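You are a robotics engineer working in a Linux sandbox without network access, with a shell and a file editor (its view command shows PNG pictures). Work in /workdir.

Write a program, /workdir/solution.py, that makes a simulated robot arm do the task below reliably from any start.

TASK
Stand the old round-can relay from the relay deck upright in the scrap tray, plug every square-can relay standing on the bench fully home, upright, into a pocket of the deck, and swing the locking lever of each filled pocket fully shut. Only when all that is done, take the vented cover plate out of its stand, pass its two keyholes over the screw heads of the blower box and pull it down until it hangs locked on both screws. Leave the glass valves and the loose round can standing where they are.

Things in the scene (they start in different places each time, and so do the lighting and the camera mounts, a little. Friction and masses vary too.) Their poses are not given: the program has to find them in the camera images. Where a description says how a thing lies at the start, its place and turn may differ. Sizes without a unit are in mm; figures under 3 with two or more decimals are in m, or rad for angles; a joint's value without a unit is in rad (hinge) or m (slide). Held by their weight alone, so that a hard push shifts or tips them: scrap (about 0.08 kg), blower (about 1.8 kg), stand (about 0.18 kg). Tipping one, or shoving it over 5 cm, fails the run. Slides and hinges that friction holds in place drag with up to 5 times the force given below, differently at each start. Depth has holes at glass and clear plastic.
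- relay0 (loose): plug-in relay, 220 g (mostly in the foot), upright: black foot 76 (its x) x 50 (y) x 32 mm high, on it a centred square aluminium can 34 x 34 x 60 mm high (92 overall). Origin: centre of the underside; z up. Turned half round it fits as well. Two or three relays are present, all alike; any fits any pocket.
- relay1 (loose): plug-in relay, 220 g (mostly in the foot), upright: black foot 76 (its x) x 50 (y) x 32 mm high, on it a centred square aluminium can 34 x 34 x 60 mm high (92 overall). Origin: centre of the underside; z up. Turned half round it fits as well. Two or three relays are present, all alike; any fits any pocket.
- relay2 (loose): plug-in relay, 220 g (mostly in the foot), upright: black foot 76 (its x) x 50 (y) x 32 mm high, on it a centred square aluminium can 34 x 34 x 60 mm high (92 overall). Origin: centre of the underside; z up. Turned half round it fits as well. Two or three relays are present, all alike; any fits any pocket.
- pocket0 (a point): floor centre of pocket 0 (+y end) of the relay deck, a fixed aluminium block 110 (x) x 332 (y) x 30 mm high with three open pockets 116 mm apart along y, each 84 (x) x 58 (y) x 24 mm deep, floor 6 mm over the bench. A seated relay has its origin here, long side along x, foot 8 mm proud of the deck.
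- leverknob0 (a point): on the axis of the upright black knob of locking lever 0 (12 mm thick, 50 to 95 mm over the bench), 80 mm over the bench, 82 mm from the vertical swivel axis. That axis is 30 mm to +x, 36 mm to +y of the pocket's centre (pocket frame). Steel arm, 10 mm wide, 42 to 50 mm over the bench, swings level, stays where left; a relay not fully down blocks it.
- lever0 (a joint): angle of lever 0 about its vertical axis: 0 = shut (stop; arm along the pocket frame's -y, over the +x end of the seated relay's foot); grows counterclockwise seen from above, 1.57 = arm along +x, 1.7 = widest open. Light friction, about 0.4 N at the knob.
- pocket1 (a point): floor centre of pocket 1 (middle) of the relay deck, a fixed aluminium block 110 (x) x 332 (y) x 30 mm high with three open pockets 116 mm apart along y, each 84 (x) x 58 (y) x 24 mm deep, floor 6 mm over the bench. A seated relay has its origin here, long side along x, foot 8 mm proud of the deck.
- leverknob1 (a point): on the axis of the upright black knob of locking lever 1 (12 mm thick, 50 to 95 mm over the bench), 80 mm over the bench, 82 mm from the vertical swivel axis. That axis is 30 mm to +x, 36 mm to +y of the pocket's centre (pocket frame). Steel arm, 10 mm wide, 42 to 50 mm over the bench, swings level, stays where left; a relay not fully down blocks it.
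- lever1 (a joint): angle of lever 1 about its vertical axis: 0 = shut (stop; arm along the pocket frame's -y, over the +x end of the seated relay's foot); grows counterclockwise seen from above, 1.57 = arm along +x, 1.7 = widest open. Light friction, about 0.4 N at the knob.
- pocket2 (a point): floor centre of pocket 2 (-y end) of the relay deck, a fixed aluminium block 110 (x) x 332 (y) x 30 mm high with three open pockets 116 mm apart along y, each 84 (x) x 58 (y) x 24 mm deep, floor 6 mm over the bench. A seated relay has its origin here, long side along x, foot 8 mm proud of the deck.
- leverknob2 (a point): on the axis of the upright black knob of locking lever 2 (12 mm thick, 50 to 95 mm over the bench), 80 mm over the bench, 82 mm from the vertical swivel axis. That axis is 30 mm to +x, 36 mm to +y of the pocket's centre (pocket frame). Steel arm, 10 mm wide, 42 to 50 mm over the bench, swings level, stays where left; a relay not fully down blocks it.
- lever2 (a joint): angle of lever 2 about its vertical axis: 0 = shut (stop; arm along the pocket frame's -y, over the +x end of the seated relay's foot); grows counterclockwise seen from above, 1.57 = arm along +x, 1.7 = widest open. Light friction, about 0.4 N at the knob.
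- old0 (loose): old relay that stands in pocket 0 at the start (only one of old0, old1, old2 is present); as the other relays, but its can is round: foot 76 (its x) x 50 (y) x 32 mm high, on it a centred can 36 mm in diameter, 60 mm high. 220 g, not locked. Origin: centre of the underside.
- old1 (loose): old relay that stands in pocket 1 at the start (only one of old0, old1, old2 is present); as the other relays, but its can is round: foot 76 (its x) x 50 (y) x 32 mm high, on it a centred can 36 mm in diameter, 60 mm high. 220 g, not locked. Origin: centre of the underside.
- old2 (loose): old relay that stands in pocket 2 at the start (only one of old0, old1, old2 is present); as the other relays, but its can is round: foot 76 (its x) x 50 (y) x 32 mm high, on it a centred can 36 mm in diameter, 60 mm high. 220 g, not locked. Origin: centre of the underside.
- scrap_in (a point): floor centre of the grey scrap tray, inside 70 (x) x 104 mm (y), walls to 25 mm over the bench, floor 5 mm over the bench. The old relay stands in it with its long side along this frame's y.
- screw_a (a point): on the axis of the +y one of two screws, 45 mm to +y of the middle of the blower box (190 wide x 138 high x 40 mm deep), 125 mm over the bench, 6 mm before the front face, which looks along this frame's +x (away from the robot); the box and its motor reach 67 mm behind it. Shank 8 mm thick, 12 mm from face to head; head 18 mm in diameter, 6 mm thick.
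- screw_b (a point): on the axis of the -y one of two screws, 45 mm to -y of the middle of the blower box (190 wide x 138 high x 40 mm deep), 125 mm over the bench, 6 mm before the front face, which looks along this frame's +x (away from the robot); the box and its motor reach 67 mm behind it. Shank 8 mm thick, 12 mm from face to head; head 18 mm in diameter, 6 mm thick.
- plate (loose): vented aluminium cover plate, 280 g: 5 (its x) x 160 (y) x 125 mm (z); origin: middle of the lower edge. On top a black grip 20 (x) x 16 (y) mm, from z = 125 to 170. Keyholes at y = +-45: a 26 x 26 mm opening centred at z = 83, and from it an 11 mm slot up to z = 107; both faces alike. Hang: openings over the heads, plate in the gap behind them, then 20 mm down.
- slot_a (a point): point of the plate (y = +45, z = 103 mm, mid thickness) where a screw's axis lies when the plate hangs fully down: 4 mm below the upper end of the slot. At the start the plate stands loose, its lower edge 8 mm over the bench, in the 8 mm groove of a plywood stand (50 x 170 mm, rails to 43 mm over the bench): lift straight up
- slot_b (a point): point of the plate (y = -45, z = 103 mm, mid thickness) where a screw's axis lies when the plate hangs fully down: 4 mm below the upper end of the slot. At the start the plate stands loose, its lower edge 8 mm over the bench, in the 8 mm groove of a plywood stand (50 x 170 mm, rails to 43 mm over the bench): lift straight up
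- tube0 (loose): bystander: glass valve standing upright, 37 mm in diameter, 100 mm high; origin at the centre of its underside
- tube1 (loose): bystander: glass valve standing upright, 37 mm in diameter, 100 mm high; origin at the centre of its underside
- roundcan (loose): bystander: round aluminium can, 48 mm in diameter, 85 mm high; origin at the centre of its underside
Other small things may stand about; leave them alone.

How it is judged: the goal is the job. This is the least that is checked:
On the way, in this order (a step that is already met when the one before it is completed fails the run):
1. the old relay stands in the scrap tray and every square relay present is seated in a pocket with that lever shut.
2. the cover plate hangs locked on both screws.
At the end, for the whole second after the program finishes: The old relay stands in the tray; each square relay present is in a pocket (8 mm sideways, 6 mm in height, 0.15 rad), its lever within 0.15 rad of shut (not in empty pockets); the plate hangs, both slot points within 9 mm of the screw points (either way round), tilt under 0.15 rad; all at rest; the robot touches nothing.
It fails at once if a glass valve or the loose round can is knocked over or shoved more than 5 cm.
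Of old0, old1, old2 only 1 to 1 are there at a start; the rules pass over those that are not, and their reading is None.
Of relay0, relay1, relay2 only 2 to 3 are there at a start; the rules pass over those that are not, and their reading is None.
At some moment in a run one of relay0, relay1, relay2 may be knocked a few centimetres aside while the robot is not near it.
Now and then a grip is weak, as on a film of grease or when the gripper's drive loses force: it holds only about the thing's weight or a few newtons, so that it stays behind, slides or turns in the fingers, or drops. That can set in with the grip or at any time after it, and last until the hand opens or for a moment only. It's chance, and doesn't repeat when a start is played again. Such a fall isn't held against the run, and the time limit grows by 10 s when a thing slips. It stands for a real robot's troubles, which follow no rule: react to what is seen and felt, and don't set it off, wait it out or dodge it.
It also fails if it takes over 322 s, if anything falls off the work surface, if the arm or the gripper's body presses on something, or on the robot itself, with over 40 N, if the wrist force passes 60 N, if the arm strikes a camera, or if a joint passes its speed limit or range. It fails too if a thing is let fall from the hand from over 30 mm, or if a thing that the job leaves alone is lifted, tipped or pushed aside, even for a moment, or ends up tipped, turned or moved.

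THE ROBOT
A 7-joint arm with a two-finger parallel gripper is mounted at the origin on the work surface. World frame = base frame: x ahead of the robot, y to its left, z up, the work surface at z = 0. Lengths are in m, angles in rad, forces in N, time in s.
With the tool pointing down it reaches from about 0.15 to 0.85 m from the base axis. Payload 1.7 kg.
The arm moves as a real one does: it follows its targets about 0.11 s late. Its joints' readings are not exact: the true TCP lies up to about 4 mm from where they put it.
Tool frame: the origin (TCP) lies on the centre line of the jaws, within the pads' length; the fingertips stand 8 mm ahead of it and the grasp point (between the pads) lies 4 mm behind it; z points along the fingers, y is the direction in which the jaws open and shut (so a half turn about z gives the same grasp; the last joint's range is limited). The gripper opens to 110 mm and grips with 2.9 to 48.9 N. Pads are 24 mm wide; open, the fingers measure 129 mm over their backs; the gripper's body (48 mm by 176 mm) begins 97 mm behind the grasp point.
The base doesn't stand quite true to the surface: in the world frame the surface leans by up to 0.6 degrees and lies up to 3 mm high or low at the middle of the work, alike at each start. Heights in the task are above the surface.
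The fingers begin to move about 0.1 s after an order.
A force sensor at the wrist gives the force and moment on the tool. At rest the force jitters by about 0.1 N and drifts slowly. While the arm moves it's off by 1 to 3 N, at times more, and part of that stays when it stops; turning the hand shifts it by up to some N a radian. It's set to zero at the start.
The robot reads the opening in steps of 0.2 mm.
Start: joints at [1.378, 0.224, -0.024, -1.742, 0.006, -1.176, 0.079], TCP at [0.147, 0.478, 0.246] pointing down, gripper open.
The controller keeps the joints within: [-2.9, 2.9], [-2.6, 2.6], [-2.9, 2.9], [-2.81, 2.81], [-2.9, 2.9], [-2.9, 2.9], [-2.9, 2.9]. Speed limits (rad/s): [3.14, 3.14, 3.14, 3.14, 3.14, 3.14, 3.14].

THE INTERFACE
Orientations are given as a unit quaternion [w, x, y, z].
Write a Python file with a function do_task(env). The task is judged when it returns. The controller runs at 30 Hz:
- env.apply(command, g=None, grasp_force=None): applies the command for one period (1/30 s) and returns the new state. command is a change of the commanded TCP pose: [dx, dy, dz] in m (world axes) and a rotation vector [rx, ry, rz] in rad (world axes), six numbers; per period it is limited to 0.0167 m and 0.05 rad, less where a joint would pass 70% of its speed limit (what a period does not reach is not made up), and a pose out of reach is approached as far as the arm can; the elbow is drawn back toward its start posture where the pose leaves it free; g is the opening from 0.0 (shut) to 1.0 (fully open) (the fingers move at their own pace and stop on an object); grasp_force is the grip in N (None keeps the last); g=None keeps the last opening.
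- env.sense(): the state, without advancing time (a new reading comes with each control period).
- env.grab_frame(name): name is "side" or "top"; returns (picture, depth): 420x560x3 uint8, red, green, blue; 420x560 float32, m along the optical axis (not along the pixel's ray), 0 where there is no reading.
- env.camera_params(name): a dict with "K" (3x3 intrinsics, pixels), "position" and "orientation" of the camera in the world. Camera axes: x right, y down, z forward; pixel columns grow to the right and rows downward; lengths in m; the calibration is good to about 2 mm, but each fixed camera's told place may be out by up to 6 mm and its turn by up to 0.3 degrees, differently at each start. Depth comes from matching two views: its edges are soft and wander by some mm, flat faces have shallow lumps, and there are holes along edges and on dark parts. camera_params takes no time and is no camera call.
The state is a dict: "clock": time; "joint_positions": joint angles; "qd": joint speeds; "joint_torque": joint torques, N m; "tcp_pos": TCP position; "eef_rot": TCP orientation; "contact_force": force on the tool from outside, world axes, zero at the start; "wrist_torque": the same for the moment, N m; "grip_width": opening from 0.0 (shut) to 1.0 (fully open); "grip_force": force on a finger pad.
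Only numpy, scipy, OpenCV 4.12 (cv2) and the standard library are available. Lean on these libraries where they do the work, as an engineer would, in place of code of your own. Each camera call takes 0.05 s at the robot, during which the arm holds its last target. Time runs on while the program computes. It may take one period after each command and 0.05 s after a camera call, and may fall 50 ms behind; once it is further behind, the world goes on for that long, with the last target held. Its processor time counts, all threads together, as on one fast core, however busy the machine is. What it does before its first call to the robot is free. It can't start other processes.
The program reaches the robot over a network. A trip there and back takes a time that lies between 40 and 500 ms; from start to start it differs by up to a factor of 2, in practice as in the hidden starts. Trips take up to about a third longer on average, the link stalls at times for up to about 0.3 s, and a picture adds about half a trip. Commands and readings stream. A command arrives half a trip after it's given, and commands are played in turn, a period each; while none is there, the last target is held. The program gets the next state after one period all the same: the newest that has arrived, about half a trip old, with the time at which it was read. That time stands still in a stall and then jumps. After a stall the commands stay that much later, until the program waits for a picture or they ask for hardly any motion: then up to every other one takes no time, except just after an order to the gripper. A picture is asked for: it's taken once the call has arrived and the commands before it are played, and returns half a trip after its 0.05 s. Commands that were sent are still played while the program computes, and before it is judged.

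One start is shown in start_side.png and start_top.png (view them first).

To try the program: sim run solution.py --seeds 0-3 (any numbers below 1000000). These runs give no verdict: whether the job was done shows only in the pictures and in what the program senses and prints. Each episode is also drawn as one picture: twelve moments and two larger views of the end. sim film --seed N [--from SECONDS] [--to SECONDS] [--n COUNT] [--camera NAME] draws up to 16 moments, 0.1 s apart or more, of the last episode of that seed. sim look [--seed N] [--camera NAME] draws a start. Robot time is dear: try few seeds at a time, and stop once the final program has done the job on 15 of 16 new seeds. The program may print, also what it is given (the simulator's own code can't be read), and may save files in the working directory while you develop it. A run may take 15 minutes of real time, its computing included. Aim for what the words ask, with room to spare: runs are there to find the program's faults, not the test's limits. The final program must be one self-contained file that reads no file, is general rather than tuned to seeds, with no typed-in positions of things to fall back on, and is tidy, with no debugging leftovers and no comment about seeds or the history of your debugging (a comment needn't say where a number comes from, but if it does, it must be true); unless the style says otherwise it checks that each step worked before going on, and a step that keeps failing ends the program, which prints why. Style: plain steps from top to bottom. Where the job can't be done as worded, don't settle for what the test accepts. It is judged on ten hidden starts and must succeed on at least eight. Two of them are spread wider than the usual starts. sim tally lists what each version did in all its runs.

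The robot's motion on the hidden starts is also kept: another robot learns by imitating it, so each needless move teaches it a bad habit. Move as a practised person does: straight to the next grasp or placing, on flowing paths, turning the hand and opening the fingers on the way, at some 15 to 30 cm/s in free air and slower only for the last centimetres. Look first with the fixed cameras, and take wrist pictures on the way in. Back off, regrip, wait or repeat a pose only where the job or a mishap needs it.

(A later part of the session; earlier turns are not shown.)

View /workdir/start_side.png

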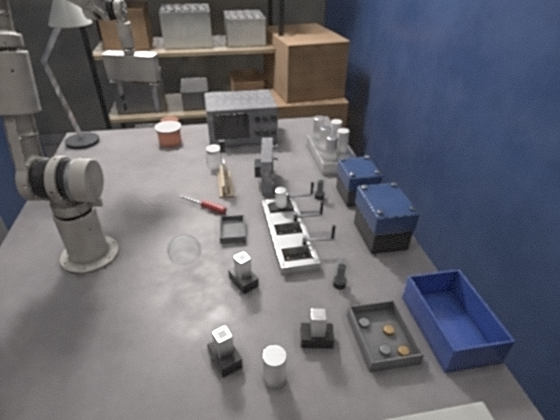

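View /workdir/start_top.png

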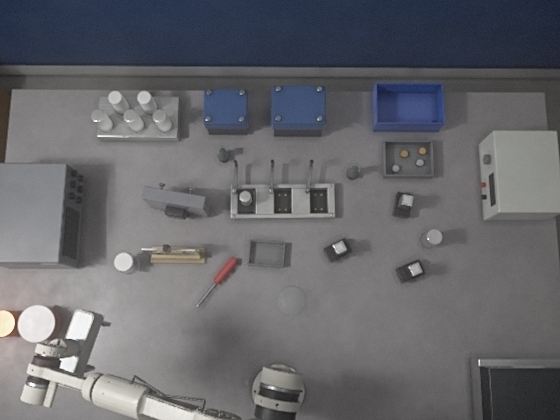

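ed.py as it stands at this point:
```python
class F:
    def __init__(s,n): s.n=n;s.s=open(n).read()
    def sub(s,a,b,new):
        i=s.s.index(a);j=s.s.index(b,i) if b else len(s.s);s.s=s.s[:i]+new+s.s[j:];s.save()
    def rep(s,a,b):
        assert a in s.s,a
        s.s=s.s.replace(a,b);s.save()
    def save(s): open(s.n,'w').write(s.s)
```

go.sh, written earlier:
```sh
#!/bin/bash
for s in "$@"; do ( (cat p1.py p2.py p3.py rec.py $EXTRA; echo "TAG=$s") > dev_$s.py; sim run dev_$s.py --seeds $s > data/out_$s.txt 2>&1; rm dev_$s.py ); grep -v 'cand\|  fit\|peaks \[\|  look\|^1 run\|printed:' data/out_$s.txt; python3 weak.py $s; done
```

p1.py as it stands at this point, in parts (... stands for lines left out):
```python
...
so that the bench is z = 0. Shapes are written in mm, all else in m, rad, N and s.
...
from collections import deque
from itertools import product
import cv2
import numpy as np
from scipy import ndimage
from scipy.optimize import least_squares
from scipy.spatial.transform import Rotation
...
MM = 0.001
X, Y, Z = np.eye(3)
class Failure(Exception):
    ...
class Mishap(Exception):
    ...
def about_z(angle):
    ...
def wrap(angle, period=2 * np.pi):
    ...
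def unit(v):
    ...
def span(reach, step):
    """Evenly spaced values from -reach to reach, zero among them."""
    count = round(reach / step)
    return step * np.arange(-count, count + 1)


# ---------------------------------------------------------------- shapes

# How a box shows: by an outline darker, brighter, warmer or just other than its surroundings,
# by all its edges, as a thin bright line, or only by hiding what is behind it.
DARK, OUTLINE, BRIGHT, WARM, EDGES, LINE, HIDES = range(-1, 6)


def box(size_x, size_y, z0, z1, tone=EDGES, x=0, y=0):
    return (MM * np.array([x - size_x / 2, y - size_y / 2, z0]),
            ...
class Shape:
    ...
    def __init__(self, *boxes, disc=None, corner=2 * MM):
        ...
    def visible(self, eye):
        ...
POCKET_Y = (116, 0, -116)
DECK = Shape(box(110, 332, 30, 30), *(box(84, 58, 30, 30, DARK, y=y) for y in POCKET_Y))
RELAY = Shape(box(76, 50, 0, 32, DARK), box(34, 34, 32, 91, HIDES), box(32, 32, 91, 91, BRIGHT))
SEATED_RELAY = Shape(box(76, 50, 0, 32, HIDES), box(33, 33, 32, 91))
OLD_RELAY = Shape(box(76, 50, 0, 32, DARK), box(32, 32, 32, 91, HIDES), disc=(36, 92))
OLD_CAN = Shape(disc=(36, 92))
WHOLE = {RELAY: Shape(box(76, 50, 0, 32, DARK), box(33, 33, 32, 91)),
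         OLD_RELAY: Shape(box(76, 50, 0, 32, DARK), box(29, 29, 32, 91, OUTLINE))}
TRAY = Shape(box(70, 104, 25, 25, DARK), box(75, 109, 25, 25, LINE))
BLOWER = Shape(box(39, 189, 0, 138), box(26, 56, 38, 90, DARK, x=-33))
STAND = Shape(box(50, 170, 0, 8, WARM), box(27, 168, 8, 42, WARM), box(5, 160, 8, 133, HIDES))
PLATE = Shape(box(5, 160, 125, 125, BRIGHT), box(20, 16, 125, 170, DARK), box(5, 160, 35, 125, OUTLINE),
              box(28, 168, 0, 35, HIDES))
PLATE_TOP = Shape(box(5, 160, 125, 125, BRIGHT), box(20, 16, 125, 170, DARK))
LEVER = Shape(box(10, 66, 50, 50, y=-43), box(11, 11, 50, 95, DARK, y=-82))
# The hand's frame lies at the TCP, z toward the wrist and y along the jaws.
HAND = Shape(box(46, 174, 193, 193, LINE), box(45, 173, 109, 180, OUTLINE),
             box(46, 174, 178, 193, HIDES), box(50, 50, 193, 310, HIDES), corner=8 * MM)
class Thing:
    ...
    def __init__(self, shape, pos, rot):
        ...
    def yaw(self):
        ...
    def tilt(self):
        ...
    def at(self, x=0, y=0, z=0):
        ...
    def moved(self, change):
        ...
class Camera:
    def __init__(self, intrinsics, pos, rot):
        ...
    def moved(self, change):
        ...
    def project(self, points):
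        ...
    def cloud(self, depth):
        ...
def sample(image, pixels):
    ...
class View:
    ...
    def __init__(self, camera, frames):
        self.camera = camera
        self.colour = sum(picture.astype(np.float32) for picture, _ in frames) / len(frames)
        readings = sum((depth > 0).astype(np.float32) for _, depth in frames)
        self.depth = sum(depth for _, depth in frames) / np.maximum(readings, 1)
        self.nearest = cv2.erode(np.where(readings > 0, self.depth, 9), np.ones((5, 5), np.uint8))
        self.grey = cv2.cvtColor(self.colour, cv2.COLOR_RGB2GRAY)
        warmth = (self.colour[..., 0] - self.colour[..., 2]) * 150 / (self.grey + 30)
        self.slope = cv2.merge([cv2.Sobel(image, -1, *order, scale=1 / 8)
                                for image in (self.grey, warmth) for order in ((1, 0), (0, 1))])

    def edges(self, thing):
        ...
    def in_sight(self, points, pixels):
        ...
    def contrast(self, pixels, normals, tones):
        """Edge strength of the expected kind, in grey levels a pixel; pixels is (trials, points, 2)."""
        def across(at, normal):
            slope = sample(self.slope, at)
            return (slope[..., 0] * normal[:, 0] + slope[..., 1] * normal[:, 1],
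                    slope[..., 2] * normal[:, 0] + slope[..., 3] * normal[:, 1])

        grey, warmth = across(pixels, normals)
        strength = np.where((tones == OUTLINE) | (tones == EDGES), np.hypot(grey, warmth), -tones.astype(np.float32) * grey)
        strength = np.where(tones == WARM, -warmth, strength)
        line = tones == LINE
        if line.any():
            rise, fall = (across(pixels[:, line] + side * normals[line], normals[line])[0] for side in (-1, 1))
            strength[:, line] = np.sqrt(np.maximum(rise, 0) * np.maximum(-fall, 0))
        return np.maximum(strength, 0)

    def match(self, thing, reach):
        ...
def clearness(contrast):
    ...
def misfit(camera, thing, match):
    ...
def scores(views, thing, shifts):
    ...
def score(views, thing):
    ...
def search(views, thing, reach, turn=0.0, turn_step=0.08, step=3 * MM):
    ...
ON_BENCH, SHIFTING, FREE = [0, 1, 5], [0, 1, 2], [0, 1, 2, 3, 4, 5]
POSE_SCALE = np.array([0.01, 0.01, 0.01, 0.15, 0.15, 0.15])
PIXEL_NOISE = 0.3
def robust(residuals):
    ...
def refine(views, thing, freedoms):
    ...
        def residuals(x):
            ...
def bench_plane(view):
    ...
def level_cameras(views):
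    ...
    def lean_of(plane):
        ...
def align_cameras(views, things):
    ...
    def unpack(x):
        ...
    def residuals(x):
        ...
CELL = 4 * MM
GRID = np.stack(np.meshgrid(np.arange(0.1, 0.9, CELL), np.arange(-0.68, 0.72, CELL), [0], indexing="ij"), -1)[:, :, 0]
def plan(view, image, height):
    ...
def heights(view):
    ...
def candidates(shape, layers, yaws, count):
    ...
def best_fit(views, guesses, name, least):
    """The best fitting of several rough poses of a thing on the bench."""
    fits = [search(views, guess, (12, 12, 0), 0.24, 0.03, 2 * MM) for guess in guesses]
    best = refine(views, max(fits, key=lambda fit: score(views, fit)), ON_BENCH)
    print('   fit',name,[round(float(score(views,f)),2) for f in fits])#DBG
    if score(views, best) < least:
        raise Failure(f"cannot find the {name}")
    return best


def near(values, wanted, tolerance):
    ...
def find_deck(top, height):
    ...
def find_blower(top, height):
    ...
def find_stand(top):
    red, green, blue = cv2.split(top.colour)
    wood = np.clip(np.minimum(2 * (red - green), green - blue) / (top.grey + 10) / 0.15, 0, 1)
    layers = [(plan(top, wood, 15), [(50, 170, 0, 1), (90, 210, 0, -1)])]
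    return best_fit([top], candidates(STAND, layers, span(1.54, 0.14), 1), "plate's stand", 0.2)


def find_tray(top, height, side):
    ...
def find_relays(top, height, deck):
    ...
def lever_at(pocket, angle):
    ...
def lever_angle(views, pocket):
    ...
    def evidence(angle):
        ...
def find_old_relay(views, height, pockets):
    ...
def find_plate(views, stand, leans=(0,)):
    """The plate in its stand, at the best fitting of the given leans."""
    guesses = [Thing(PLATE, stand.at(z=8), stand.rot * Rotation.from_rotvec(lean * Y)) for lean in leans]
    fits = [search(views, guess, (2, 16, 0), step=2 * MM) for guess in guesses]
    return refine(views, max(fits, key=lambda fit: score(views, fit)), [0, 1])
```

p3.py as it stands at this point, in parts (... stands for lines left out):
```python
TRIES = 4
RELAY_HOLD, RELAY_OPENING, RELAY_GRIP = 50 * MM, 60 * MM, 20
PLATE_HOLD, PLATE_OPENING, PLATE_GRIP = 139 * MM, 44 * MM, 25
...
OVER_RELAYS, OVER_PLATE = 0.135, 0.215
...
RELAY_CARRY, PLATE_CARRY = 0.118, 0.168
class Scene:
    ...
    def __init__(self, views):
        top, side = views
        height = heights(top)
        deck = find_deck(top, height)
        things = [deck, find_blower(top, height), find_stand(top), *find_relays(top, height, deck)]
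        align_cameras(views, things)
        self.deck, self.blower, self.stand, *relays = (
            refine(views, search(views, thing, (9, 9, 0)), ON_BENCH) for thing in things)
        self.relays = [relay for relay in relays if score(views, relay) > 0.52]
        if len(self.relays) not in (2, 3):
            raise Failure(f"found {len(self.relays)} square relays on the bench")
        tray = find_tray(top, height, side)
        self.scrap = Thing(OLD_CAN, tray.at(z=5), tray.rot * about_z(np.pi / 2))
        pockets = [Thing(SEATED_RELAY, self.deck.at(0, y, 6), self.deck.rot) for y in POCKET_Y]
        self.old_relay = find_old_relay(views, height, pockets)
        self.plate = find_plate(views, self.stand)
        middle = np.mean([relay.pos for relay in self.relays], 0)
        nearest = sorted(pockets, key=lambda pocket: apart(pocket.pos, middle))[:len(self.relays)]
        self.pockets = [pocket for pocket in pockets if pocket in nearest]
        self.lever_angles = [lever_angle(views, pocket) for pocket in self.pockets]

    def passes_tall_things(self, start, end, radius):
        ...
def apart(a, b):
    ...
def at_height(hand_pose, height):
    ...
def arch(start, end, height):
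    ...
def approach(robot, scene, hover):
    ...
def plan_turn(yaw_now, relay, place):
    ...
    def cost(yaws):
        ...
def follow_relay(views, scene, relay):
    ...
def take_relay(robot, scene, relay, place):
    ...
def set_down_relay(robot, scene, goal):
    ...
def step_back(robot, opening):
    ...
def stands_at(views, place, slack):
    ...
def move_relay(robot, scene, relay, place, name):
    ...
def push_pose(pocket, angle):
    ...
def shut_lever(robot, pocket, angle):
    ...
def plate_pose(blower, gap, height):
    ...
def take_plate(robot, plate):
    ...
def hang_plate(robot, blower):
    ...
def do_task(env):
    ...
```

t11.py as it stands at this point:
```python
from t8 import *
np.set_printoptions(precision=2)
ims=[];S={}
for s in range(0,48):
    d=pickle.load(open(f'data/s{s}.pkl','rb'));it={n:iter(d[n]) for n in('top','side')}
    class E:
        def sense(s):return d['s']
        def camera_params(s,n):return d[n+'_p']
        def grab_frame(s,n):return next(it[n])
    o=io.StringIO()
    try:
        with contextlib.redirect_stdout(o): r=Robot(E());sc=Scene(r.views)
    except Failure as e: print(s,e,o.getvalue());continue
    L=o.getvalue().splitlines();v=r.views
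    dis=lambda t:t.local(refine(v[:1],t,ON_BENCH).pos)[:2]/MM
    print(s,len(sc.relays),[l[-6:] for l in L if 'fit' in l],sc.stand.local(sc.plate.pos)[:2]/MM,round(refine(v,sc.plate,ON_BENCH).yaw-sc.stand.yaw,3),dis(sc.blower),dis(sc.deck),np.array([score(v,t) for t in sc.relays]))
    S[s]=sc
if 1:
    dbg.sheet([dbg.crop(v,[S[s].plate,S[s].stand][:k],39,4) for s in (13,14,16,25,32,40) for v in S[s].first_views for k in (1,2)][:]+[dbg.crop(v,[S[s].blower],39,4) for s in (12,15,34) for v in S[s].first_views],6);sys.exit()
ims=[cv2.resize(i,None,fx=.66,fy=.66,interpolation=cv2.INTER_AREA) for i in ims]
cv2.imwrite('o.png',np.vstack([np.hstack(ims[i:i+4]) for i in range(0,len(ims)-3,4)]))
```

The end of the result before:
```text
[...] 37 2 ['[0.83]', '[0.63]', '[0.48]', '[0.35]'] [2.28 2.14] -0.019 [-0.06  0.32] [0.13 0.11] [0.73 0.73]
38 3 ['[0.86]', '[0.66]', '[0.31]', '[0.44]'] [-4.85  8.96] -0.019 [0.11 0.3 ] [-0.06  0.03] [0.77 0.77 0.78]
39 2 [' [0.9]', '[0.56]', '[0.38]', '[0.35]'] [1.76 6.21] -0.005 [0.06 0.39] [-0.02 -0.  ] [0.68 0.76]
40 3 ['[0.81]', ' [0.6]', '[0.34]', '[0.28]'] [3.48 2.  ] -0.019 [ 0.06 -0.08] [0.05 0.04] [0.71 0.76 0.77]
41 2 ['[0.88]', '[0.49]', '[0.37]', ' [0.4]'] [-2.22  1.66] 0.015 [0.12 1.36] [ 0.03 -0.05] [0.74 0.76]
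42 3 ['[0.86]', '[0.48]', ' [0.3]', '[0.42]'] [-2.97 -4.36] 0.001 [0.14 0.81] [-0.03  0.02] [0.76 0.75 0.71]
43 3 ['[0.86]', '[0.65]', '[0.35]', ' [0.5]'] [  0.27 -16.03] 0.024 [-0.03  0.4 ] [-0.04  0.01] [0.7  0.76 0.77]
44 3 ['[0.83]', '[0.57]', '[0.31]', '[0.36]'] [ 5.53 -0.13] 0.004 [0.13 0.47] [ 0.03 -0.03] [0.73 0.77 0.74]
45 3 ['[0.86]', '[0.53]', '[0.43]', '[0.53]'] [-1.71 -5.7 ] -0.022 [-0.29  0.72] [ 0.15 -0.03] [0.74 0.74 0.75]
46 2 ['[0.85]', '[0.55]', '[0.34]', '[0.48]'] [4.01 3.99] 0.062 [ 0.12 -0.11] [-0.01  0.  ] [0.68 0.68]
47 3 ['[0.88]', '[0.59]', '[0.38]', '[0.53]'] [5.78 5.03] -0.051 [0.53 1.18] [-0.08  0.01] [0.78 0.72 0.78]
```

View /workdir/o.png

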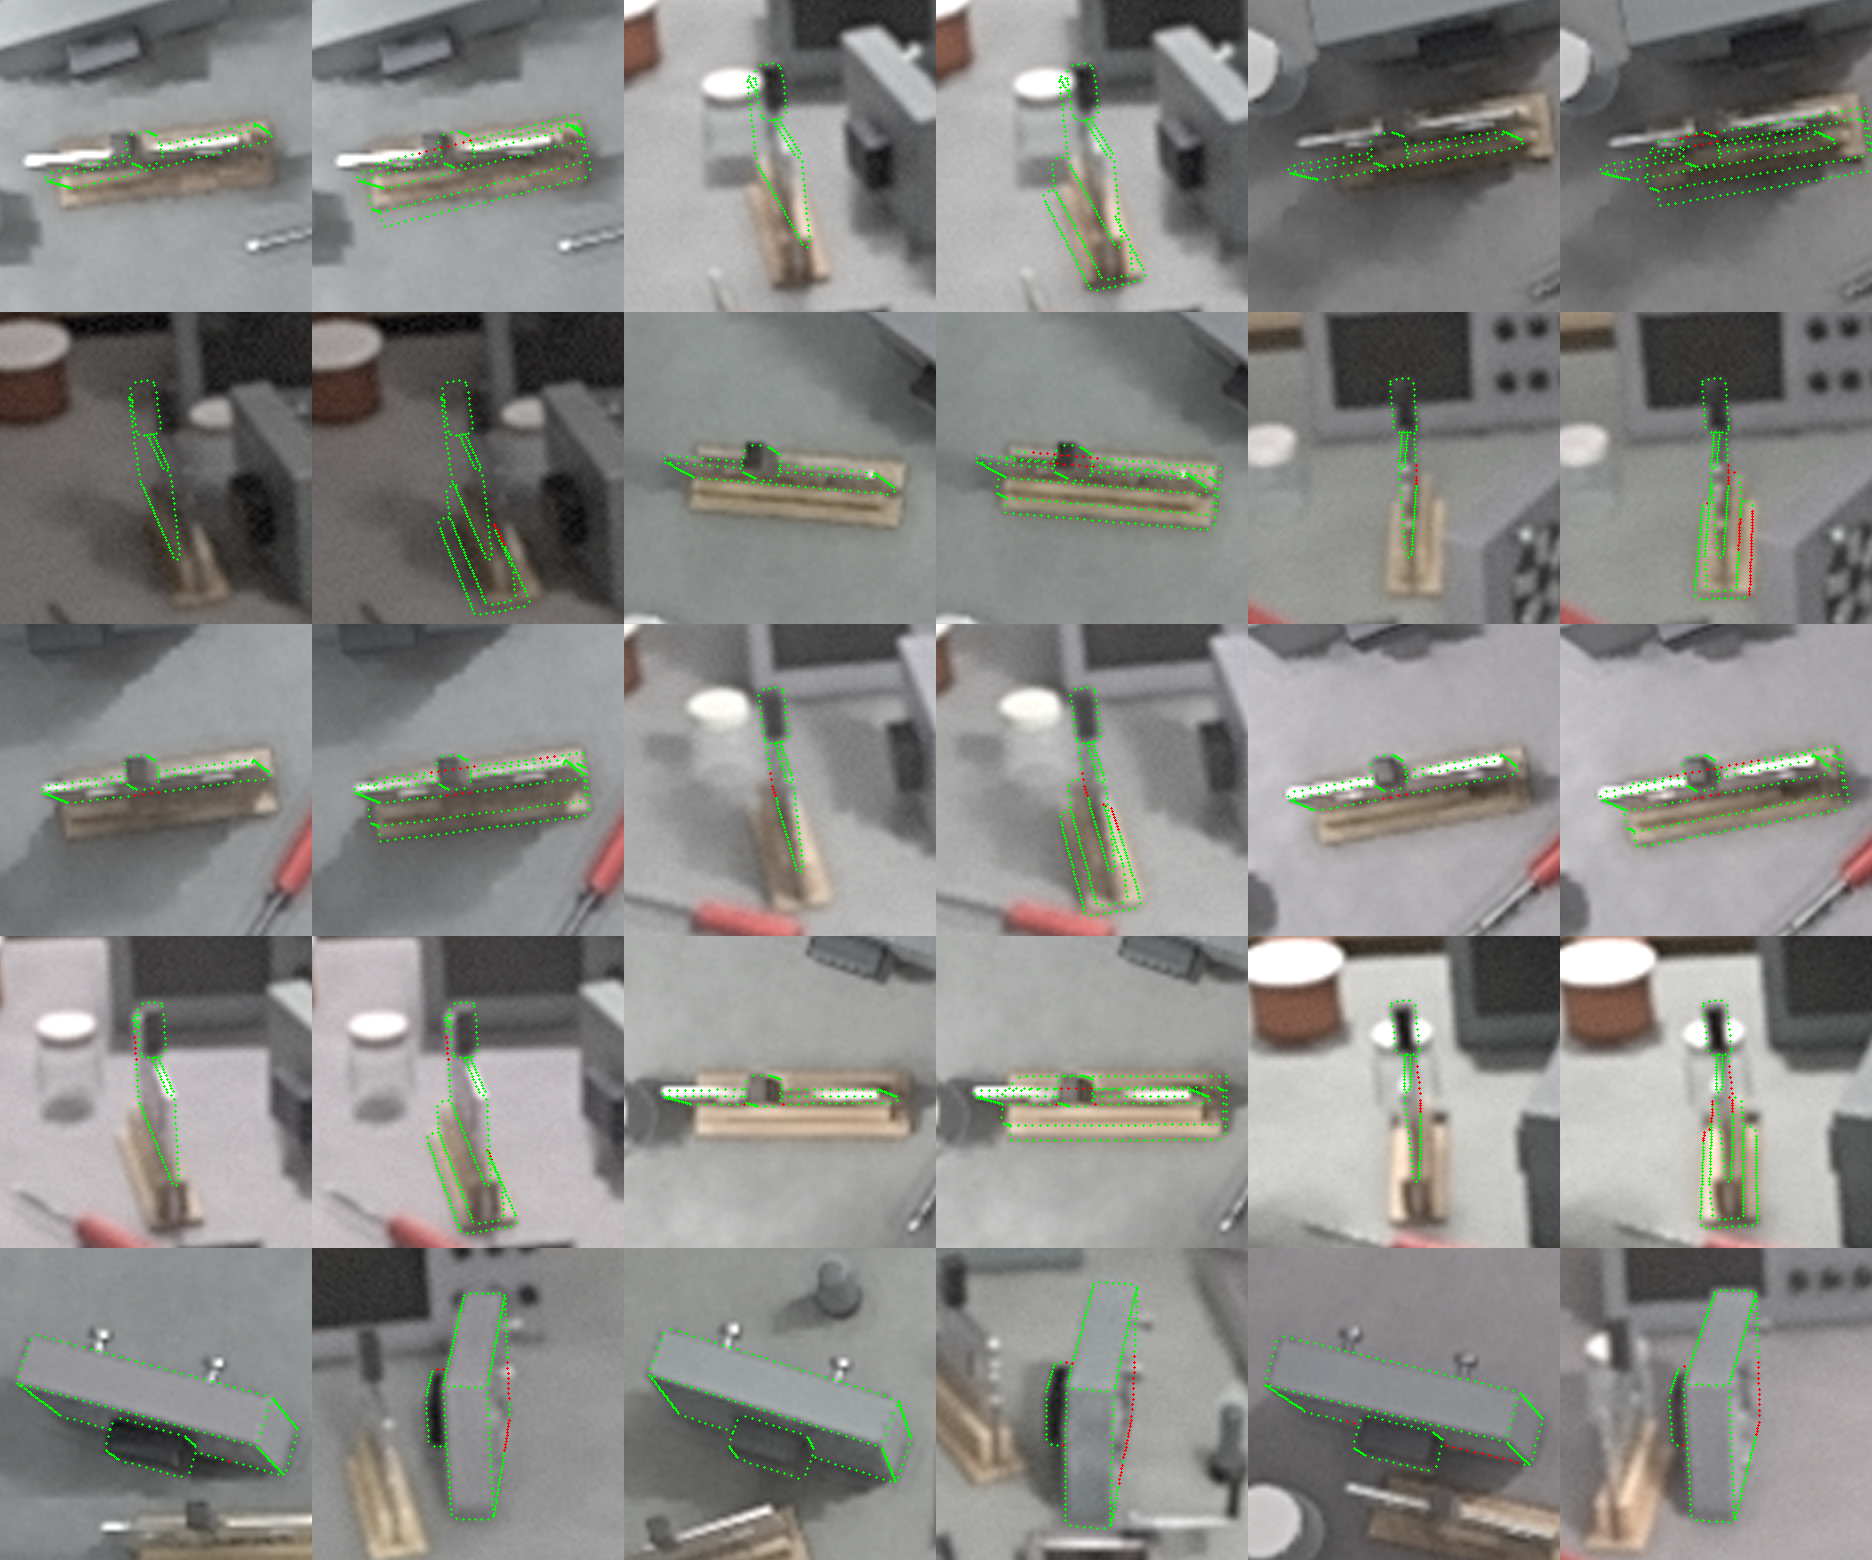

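```bash
cd /workdir; export OMP_NUM_THREADS=1; python3 - <<'E'
from ed import F
f=F('p1.py')
f.sub("# How a box shows","def box",'''# How a box shows: by an outline darker, brighter or just other than its surroundings, by all
# its edges, as a thin bright line, or only by hiding what is behind it.
DARK, OUTLINE, BRIGHT, EDGES, LINE, HIDES = range(-1, 5)


''')
f.sub("STAND = Shape","PLATE = ","""STAND = Shape(box(49, 169, 0, 8, OUTLINE), box(27, 167, 8, 42), box(5, 160, 8, 133, HIDES),
              box(5, 160, 133, 133, BRIGHT), box(20, 16, 133, 178, DARK))
""")
f.rep("(self.colour[..., 0] - self.colour[..., 2]) * 150 / (self.grey + 30)\n","self.colour[..., 0] - self.colour[..., 2]\n")
f.rep("        strength = np.where(tones == WARM, -warmth, strength)\n","")
f.rep('''"plate's stand", 0.2)''','''"plate's stand", 0.3)''')
f.rep("(2, 16, 0), step=2 * MM)","(4, 16, 0), 0.04, 0.02, 2 * MM)")
f.rep("score(views, fit)), [0, 1])","score(views, fit)), ON_BENCH)")
f=F('p3.py')
f.rep("search(views, thing, (9, 9, 0))","search(views, thing, (10, 10, 0), 0.06, 0.03, 2 * MM)")
F('t11.py').rep("np.array([score(v,t) for t in sc.relays])","np.array([score([w],sc.plate) for w in v]),dis(sc.plate)")
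E
python3 t11.py
```

View /workdir/o.png

```text
0 2 ['[0.84]', '[0.64]', '[0.66]', '[0.32]'] [-0.17  2.6 ] 0.006 [-0.01  0.05] [0.06 0.02] [0.7  0.67] [-0.42 -0.15]
1 3 ['[0.84]', ' [0.6]', '[0.66]', '[0.34]'] [ 0.18 -3.14] -0.006 [-0.08  0.1 ] [0.06 0.02] [0.69 0.64] [ 0.25 -0.39]
2 2 ['[0.84]', '[0.62]', '[0.65]', ' [0.4]'] [ 0.44 -5.64] -0.003 [-0.04  0.11] [ 0.08 -0.19] [0.62 0.7 ] [-0.22 -0.09]
3 2 ['[0.82]', '[0.59]', '[0.66]', '[0.38]'] [1.53 0.86] 0.008 [0.21 0.18] [-0.    0.21] [0.73 0.58] [ 0.18 -0.44]
4 3 ['[0.89]', '[0.58]', '[0.61]', '[0.43]'] [0.1  0.03] -0.001 [-0.02  0.31] [-0.18 -0.04] [0.67 0.45] [ 0.65 -0.22]
5 2 ['[0.81]', '[0.49]', '[0.66]', '[0.36]'] [-1.28  3.08] 0.031 [ 0.12 -0.8 ] [ 0.15 -0.02] [0.68 0.64] [ 0.67 -0.25]
6 3 ['[0.83]', '[0.52]', '[0.61]', '[0.41]'] [0.73 0.69] 0.004 [0.07 0.02] [-0.06 -0.03] [0.69 0.42] [ 0.29 -0.73]
7 3 ['[0.86]', '[0.61]', '[0.64]', '[0.39]'] [1.78 1.26] 0.004 [-0.05  0.03] [ 0.03 -0.01] [0.71 0.44] [ 0.18 -0.21]
8 2 ['[0.88]', '[0.53]', '[0.62]', '[0.49]'] [0.6  2.45] -0.001 [0.55 1.22] [-0.04  0.08] [0.61 0.54] [ 0.29 -0.61]
9 3 ['[0.82]', '[0.58]', '[0.68]', '[0.37]'] [-0.37 -2.76] -0.006 [ 0.16 -0.13] [0.2  0.08] [0.6  0.69] [-0.48 -0.05]
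10 3 ['[0.82]', ' [0.6]', ' [0.6]', '[0.42]'] [-0.42  6.06] -0.016 [0.08 0.08] [0.01 0.03] [0.67 0.55] [0.04 0.17]
11 2 ['[0.85]', '[0.56]', '[0.59]', '[0.42]'] [-0.37 -2.74] 0.006 [0.07 0.11] [-0.05 -0.02] [0.66 0.5 ] [ 0.21 -0.27]
12 3 ['[0.86]', '[0.53]', '[0.58]', '[0.38]'] [1.74 1.34] -0.009 [0.05 2.25] [-0.14  0.05] [0.63 0.42] [-0.04 -0.2 ]
13 3 ['[0.81]', '[0.55]', '[0.62]', ' [0.3]'] [0.24 0.81] 0.001 [-0.02  0.49] [-0.01 -0.  ] [0.73 0.59] [ 0.32 -0.21]
14 3 ['[0.84]', '[0.48]', '[0.57]', '[0.34]'] [0.2 1.4] -0.007 [ 0.23 -0.27] [-0.06  0.01] [0.67 0.38] [0.23 0.09]
15 3 ['[0.89]', '[0.47]', '[0.57]', '[0.33]'] [0.71 0.43] -0.002 [ 0.12 -0.22] [-0.16  0.05] [0.65 0.48] [-0.19  0.15]
16 2 ['[0.83]', '[0.52]', '[0.53]', '[0.37]'] [-1.7  -0.27] -0.004 [-0.22 -1.59] [-0.05  0.07] [0.49 0.45] [-1.35 -0.1 ]
17 3 ['[0.82]', '[0.64]', '[0.65]', '[0.27]'] [ 0.44 -1.36] 0.004 [-0.24  0.1 ] [ 0.04 -0.01] [0.77 0.57] [-0.05 -0.18]
18 2 ['[0.88]', '[0.54]', '[0.67]', '[0.53]'] [ 0.1  -1.12] 0.001 [0.03 0.05] [-0.3 -0. ] [0.67 0.51] [ 0.22 -0.3 ]
19 2 ['[0.87]', '[0.51]', '[0.59]', '[0.36]'] [-0.07  1.6 ] -0.004 [0.1  0.25] [ 0.   -0.05] [0.61 0.46] [ 1.58 -0.26]
20 2 ['[0.85]', '[0.53]', '[0.61]', '[0.51]'] [ 0.08 -2.29] -0.005 [ 0.09 -0.12] [-0.06  0.04] [0.63 0.59] [ 0.39 -0.11]
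21 2 ['[0.85]', '[0.53]', '[0.61]', ' [0.4]'] [0.27 0.34] -0.008 [0.11 0.26] [-0.03  0.03] [0.56 0.52] [ 0.05 -0.03]
22 2 ['[0.88]', '[0.66]', '[0.68]', '[0.47]'] [-0.38 -2.39] -0.013 [ 0.08 -0.21] [-0.01  0.09] [0.78 0.61] [ 0.93 -0.22]
23 2 ['[0.91]', ' [0.5]', '[0.59]', '[0.33]'] [ 0.47 -1.26] 0.001 [0.02 0.03] [0.   0.03] [0.68 0.5 ] [ 0.2  -0.46]
24 2 ['[0.85]', ' [0.6]', '[0.63]', '[0.47]'] [ 0.9  -2.69] -0.004 [0.25 0.75] [ 0.07 -0.13] [0.72 0.58] [-0.18 -0.31]
25 3 ['[0.88]', '[0.55]', '[0.55]', '[0.39]'] [ 1.46 -0.82] 0.02 [0.02 0.29] [-0.04  0.03] [0.64 0.55] [ 0.42 -0.11]
26 3 ['[0.85]', '[0.61]', ' [0.6]', '[0.27]'] [-0.26 -1.04] 0.005 [0.01 0.39] [-0.26  0.05] [0.71 0.42] [ 0.85 -0.38]
27 2 ['[0.87]', '[0.56]', '[0.63]', '[0.48]'] [0.02 2.87] -0.014 [ 0.36 -0.14] [0.02 0.  ] [0.68 0.5 ] [ 0.71 -3.36]
28 3 [' [0.9]', '[0.55]', '[0.59]', '[0.47]'] [2.92 0.37] 0.006 [ 0.25 -0.01] [ 0.   -0.02] [0.68 0.57] [ 0.06 -0.53]
29 2 ['[0.86]', '[0.58]', '[0.65]', '[0.43]'] [ 1.33 -1.04] 0.006 [0.34 0.3 ] [-0.08 -0.04] [0.75 0.56] [-0.12 -0.1 ]
30 3 ['[0.85]', '[0.56]', '[0.51]', ' [0.4]'] [ 6.04 -3.75] 0.061 [-0.08  0.4 ] [-0.15 -0.  ] [0.56 0.58] [ 0.3  -0.41]
31 2 ['[0.85]', '[0.61]', '[0.62]', '[0.53]'] [ 0.4  -1.11] -0.008 [ 0.07 -0.15] [-0.08 -0.02] [0.64 0.59] [-0.02  0.06]
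32 2 ['[0.85]', '[0.53]', '[0.65]', '[0.34]'] [1.96 1.67] 0.003 [0.02 0.86] [ 0.01 -0.05] [0.76 0.53] [ 0.11 -0.3 ]
33 3 ['[0.87]', '[0.66]', ' [0.7]', '[0.49]'] [ 0.35 -0.09] -0.009 [-0.06  0.12] [0.04 0.01] [0.74 0.6 ] [ 0.35 -0.1 ]
34 3 ['[0.88]', '[0.46]', '[0.56]', '[0.31]'] [1.45 0.52] 0.005 [0.44 0.93] [-0.07 -0.02] [0.68 0.5 ] [0.78 0.12]
35 3 ['[0.86]', ' [0.6]', '[0.54]', '[0.51]'] [-0.32  0.04] 0.004 [0.1  0.24] [-0.28  0.08] [0.61 0.5 ] [ 0.31 -0.62]
36 3 ['[0.88]', ' [0.6]', ' [0.6]', '[0.41]'] [0.37 0.15] -0.005 [ 0.06 -0.09] [0.02 0.05] [0.68 0.52] [ 0.44 -0.21]
37 2 ['[0.83]', '[0.63]', '[0.75]', '[0.35]'] [-0.54 -0.74] -0.011 [-0.17  0.37] [0.12 0.05] [0.72 0.55] [ 0.04 -0.23]
38 3 ['[0.86]', '[0.66]', '[0.56]', '[0.43]'] [ 2.71 -0.04] 0.041 [0.09 0.36] [-0.05  0.04] [0.56 0.55] [-0.23  0.31]
39 2 [' [0.9]', '[0.56]', '[0.57]', '[0.36]'] [0.71 1.47] -0.005 [0.08 0.1 ] [-0.01 -0.01] [0.7  0.39] [ 0.06 -0.26]
40 3 ['[0.81]', ' [0.6]', '[0.59]', '[0.27]'] [ 0.42 -0.56] -0.008 [ 0.   -0.14] [-0.01  0.08] [0.72 0.66] [-0.11 -0.11]
41 2 ['[0.88]', '[0.49]', '[0.64]', '[0.39]'] [ 1.43 -0.86] 0.005 [-0.02  1.19] [ 0.01 -0.05] [0.77 0.59] [-0.03  0.12]
42 3 ['[0.86]', '[0.48]', '[0.59]', '[0.43]'] [ 1.5  -0.37] 0.002 [0.14 0.92] [-0.05  0.02] [0.66 0.52] [ 1.39 -0.03]
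43 3 ['[0.86]', '[0.65]', '[0.63]', '[0.47]'] [-0.82  0.44] -0.011 [-0.03  0.25] [-0.04 -0.  ] [0.61 0.5 ] [0.23 0.08]
44 3 ['[0.83]', '[0.57]', '[0.64]', '[0.36]'] [ 1.01 -0.46] -0.006 [0.18 0.38] [ 0.02 -0.  ] [0.66 0.6 ] [-0.33 -0.19]
45 3 ['[0.86]', '[0.53]', '[0.66]', '[0.52]'] [2.11 3.95] 0.009 [-0.41  0.81] [ 0.13 -0.02] [0.69 0.53] [0.45 0.09]
46 2 ['[0.85]', '[0.55]', '[0.67]', '[0.48]'] [-0.2   0.89] -0.005 [ 0.19 -0.14] [ 0.02 -0.01] [0.76 0.58] [0.63 0.18]
47 3 ['[0.88]', '[0.59]', '[0.63]', '[0.51]'] [0.35 0.15] -0.009 [0.59 1.12] [-0.08  0.07] [0.72 0.48] [ 0.84 -0.11]
```

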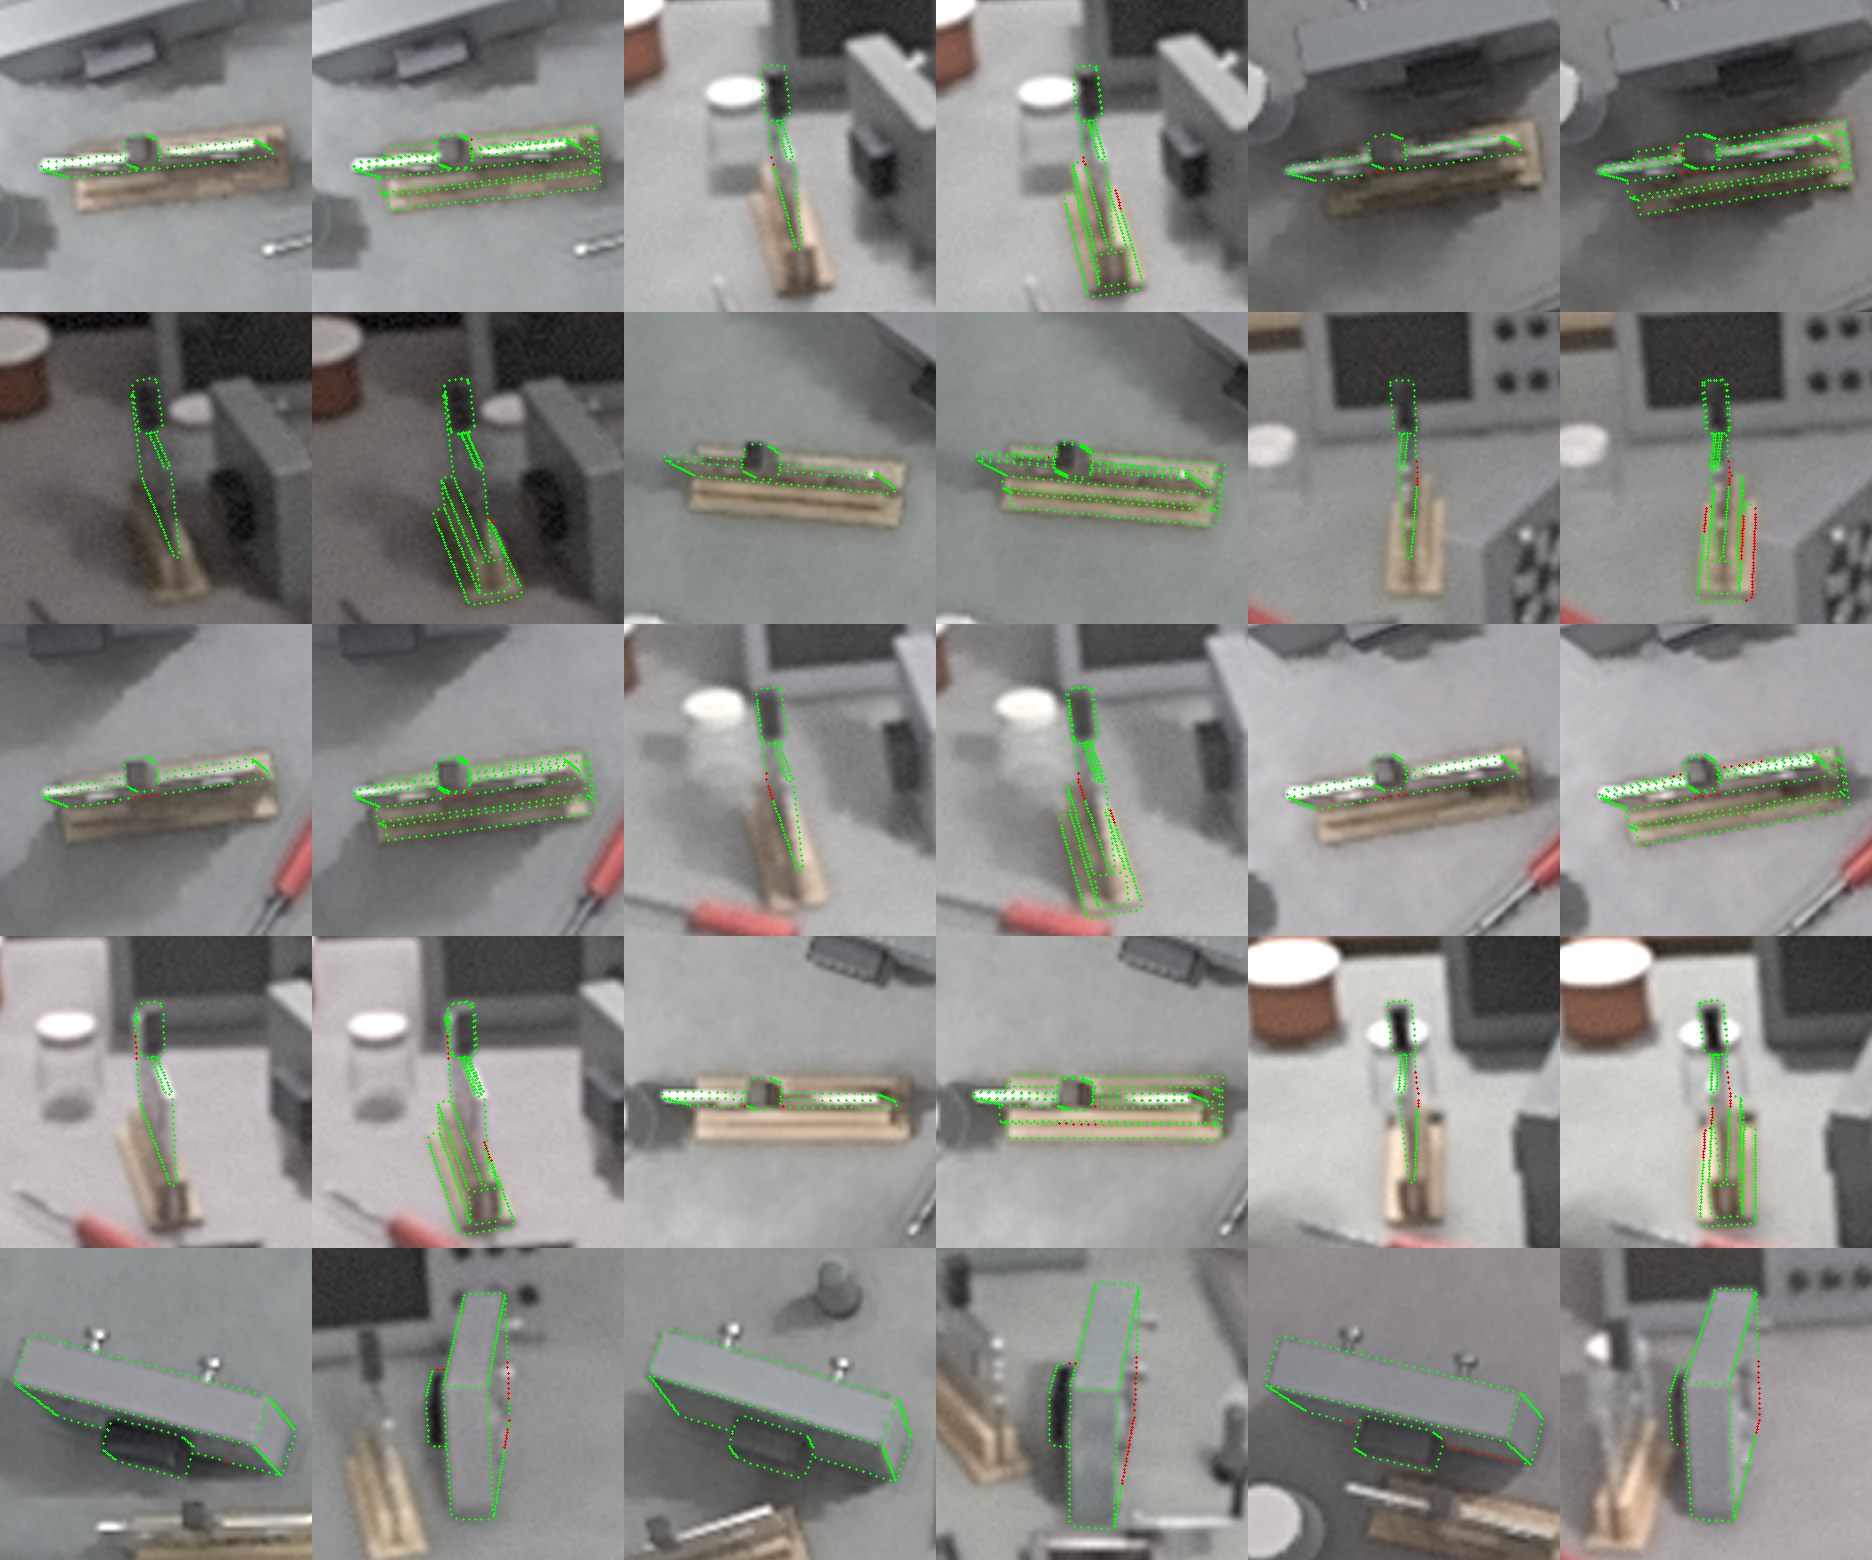

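```bash
cd /workdir; sed -i 's/<15\]/<14]/' weak.py; ./go.sh 12 16 22 30 38 39 | cut -c1-170
```

```text
seed 12: ran (60.13 s, 1.71 s of it while the program computed)
  peaks (forces smoothed over 0.04 s; joint_speed as a share of its limit): {'wrist_N': 16.22, 'joint_speed': 0.5}
        contact [0.168 0.082 1.187] 10.6417
        follow 0.54 [-0.365  1.557  0.   ] -0.004
        contact [0.27  0.128 0.385] 18.2583
        follow 0.69 [ 0.229 -0.025  0.   ] 0.006
        contact [0.139 0.037 1.986] 26.3833
        follow 0.09 [-0.351 -1.171  0.   ] 0.114
        KNOCKED [(0.66, array([71., 11.,  0.]))]
        contact [ 0.139 -0.021  1.258] 34.9417
        lever 1.36 [-0.687 -0.084  0.495] 40.4417
        lever 1.36 [-0.395  0.203  0.352] 43.375
        lever 1.52 [0.299 0.415 0.205] 46.4083
        stands 0.73 [ 0.855 -0.917 -2.139]
        stands 0.77 [ 2.25   0.173 -2.562]
        stands 0.77 [ 0.428  3.018 -0.419]
        stands 0.66 [0.212 1.522 1.018]
        in 8.602519812860287 55.7333
        down [  0.213   0.457 -19.849] 57.2667
        hung 0.58 [-0.857 -0.     2.933] [ 1.686 -2.494  0.   ]
    Done: the old relay is in the tray, 3 relays are locked and the plate hangs.
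seed 12 drawn, picture: /workdir/pics/film_69_12.png
seed 16: ran (50.58 s, 1.47 s of it while the program computed)
  peaks (forces smoothed over 0.04 s; joint_speed as a share of its limit): {'wrist_N': 12.06, 'joint_speed': 0.47}
        contact [0.068 0.333 1.143] 11.2333
        follow 0.58 [0.012 0.388 0.   ] 0.012
        contact [ 0.169 -0.029 -0.647] 20.025
        follow 0.55 [0.34  0.944 0.   ] 0.012
        contact [ 0.229  0.009 -0.166] 27.7417
        lever 1.56 [-1.436 -0.077  0.615] 33.3083
        lever 1.44 [-1.651  0.277  0.518] 36.375
        stands 0.58 [ 0.527  0.191 -1.934]
        stands 0.72 [-0.247  0.755  2.425]
        stands 0.71 [ 1.742 -0.555  2.085]
        in 5 46.1667
        down [  0.292   0.06  -20.294] 47.7
        hung 0.45 [ 2.946 -0.     5.935] [2.195 1.656 0.   ]
    Done: the old relay is in the tray, 2 relays are locked and the plate hangs.
seed 16 drawn, picture: /workdir/pics/film_70_16.png
seed 22: ran (47.71 s, 1.5 s of it while the program computed)
  peaks (forces smoothed over 0.04 s; joint_speed as a share of its limit): {'wrist_N': 9.93, 'joint_speed': 0.58}
        contact [0.07  0.255 0.146] 11.9083
        follow 0.55 [-0.082  0.093  0.   ] -0.01
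        contact [ 0.176  0.013 -0.35 ] 19.4833
        follow 0.53 [0.008 0.268 0.   ] -0.014
        contact [ 0.202 -0.014 -0.434] 26.9583
        lever 1.28 [-2.067 -0.474  0.513] 30.9917
        lever 1.44 [-2.288 -0.033  0.525] 34.1583
        stands 0.64 [ 1.529 -1.138 -2.1  ]
        stands 0.76 [0.725 0.514 0.433]
        stands 0.75 [0.964 0.112 1.178]
        in 5 43.2417
        down [  0.333   0.149 -20.107] 44.7833
        hung 0.63 [-1.077  2.     4.442] [-0.778  0.071  0.   ]
    Done: the old relay is in the tray, 2 relays are locked and the plate hangs.
seed 22 drawn, picture: /workdir/pics/film_71_22.png
seed 30: ran (64.88 s, 1.49 s of it while the program computed)
  peaks (forces smoothed over 0.04 s; joint_speed as a share of its limit): {'wrist_N': 17.3, 'joint_speed': 0.49}
        contact [0.155 0.155 0.628] 10.575
        follow 0.62 [-0.204 -0.289  0.   ] 0.012
        contact [ 0.176  0.054 -1.001] 18.875
        follow 0.65 [-1.15   0.058  0.   ] 0.015
        contact [0.514 0.045 5.941] 27.4
    Trouble with a square relay: it was not felt to reach the floor
        MISHAP 27.7 [ 0.555 -0.03   0.062  0.027 -0.002 -0.   ]
        stands 0.71 [-2.804 -1.108 -2.123]
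        lid 0.8529590599405806
        follow 0.55 [0.871 0.928 0.   ] -0.035
        contact [0.198 0.007 0.398] 40.5417
        lever 1.48 [-0.248 -0.262  0.707] 45.9083
        lever 1.52 [-0.169  0.03   0.466] 48.8667
        lever 1.32 [0.162 0.324 0.428] 51.5333
        stands 0.61 [ 0.773  1.889 -3.918]
        stands 0.66 [ 0.065  1.123 -0.892]
        stands 0.74 [-3.89  -0.721 -0.024]
        stands 0.67 [ 0.785 -2.22   0.754]
        in 11.510631295326627 60.5
        down [  0.254   0.119 -20.506] 62.0667
        hung 0.56 [-0.275  0.     2.132] [-0.754  0.083  0.   ]
    Done: the old relay is in the tray, 3 relays are locked and the plate hangs.
seed 30 drawn, picture: /workdir/pics/film_72_30.png
seed 38: ran (59.82 s, 1.49 s of it while the program computed)
  peaks (forces smoothed over 0.04 s; joint_speed as a share of its limit): {'wrist_N': 28.95, 'joint_speed': 0.37}
        contact [0.083 0.057 1.312] 11.1833
        follow 0.62 [-0.295  0.909  0.   ] 0.01
        contact [ 0.249 -0.063 -1.378] 19.0
        follow 0.59 [0.428 0.234 0.   ] -0.004
        contact [ 0.299  0.023 -0.643] 27.375
        follow 0.69 [-0.679 -0.238  0.   ] -0.022
        contact [-0.052 -0.01  -0.7  ] 35.75
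        lever 1.2 [-1.45   0.019  0.349] 39.75
        lever 1.24 [-1.553 -0.089  0.4  ] 42.55
        lever 1.2 [-1.62   0.348  0.405] 45.3167
        stands 0.72 [ 1.904 -1.537 -2.878]
        stands 0.67 [ 0.756  0.416 -1.091]
        stands 0.68 [0.701 1.043 0.654]
        stands 0.71 [1.09  0.261 1.345]
        in 8.832852011345011 55.1083
        down [  0.25    0.069 -21.034] 56.8083
        hung 0.47 [-0.516 -2.     3.88 ] [-0.543  0.715  0.   ]
    Done: the old relay is in the tray, 3 relays are locked and the plate hangs.
seed 38 drawn, picture: /workdir/pics/film_73_38.png
seed 39: ran (55.23 s, 1.41 s of it while the program computed)
  peaks (forces smoothed over 0.04 s; joint_speed as a share of its limit): {'wrist_N': 26.59, 'joint_speed': 0.43}
        contact [ 0.208 -0.006  0.993] 10.825
        follow 0.6 [-0.277  0.16   0.   ] -0.006
        contact [ 0.542 -0.319 21.454] 18.4417
        catch [ 0.104 -0.647] [-5.019  3.563 31.227  0.381  1.154 -0.052]
        contact [ 0.081 -0.235 -2.171] 20.9417
        follow 0.58 [-0.073 -0.293  0.   ] 0.01
        contact [ 0.525 -0.286 24.373] 27.925
        catch [-0.021 -0.873] [-1.828  6.1   21.377  1.06   0.495 -0.041]
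        contact [ 0.008 -0.244  2.875] 30.2583
        lever 1.44 [ 4.632 -0.087  0.425] 33.7917
        lever 1.28 [2.822 2.279 0.26 ] 36.2917
        stands 0.65 [-8.589 -7.19  -1.218]
        stands 0.75 [-1.735 -2.612  2.083]
        stands 0.7 [-1.881 -1.442  2.132]
        in 23.211262206209774 45.3417
    Trouble with the plate: it met the screw heads
        slid -1.4495836350215119
        in 5 50.875
        down [  0.41    0.025 -19.887] 52.4083
        hung 0.6 [ 0.257  2.    -0.227] [-0.962  0.838  0.   ]
    Done: the old relay is in the tray, 2 relays are locked and the plate hangs.
seed 39 drawn, picture: /workdir/pics/film_74_39.png
```

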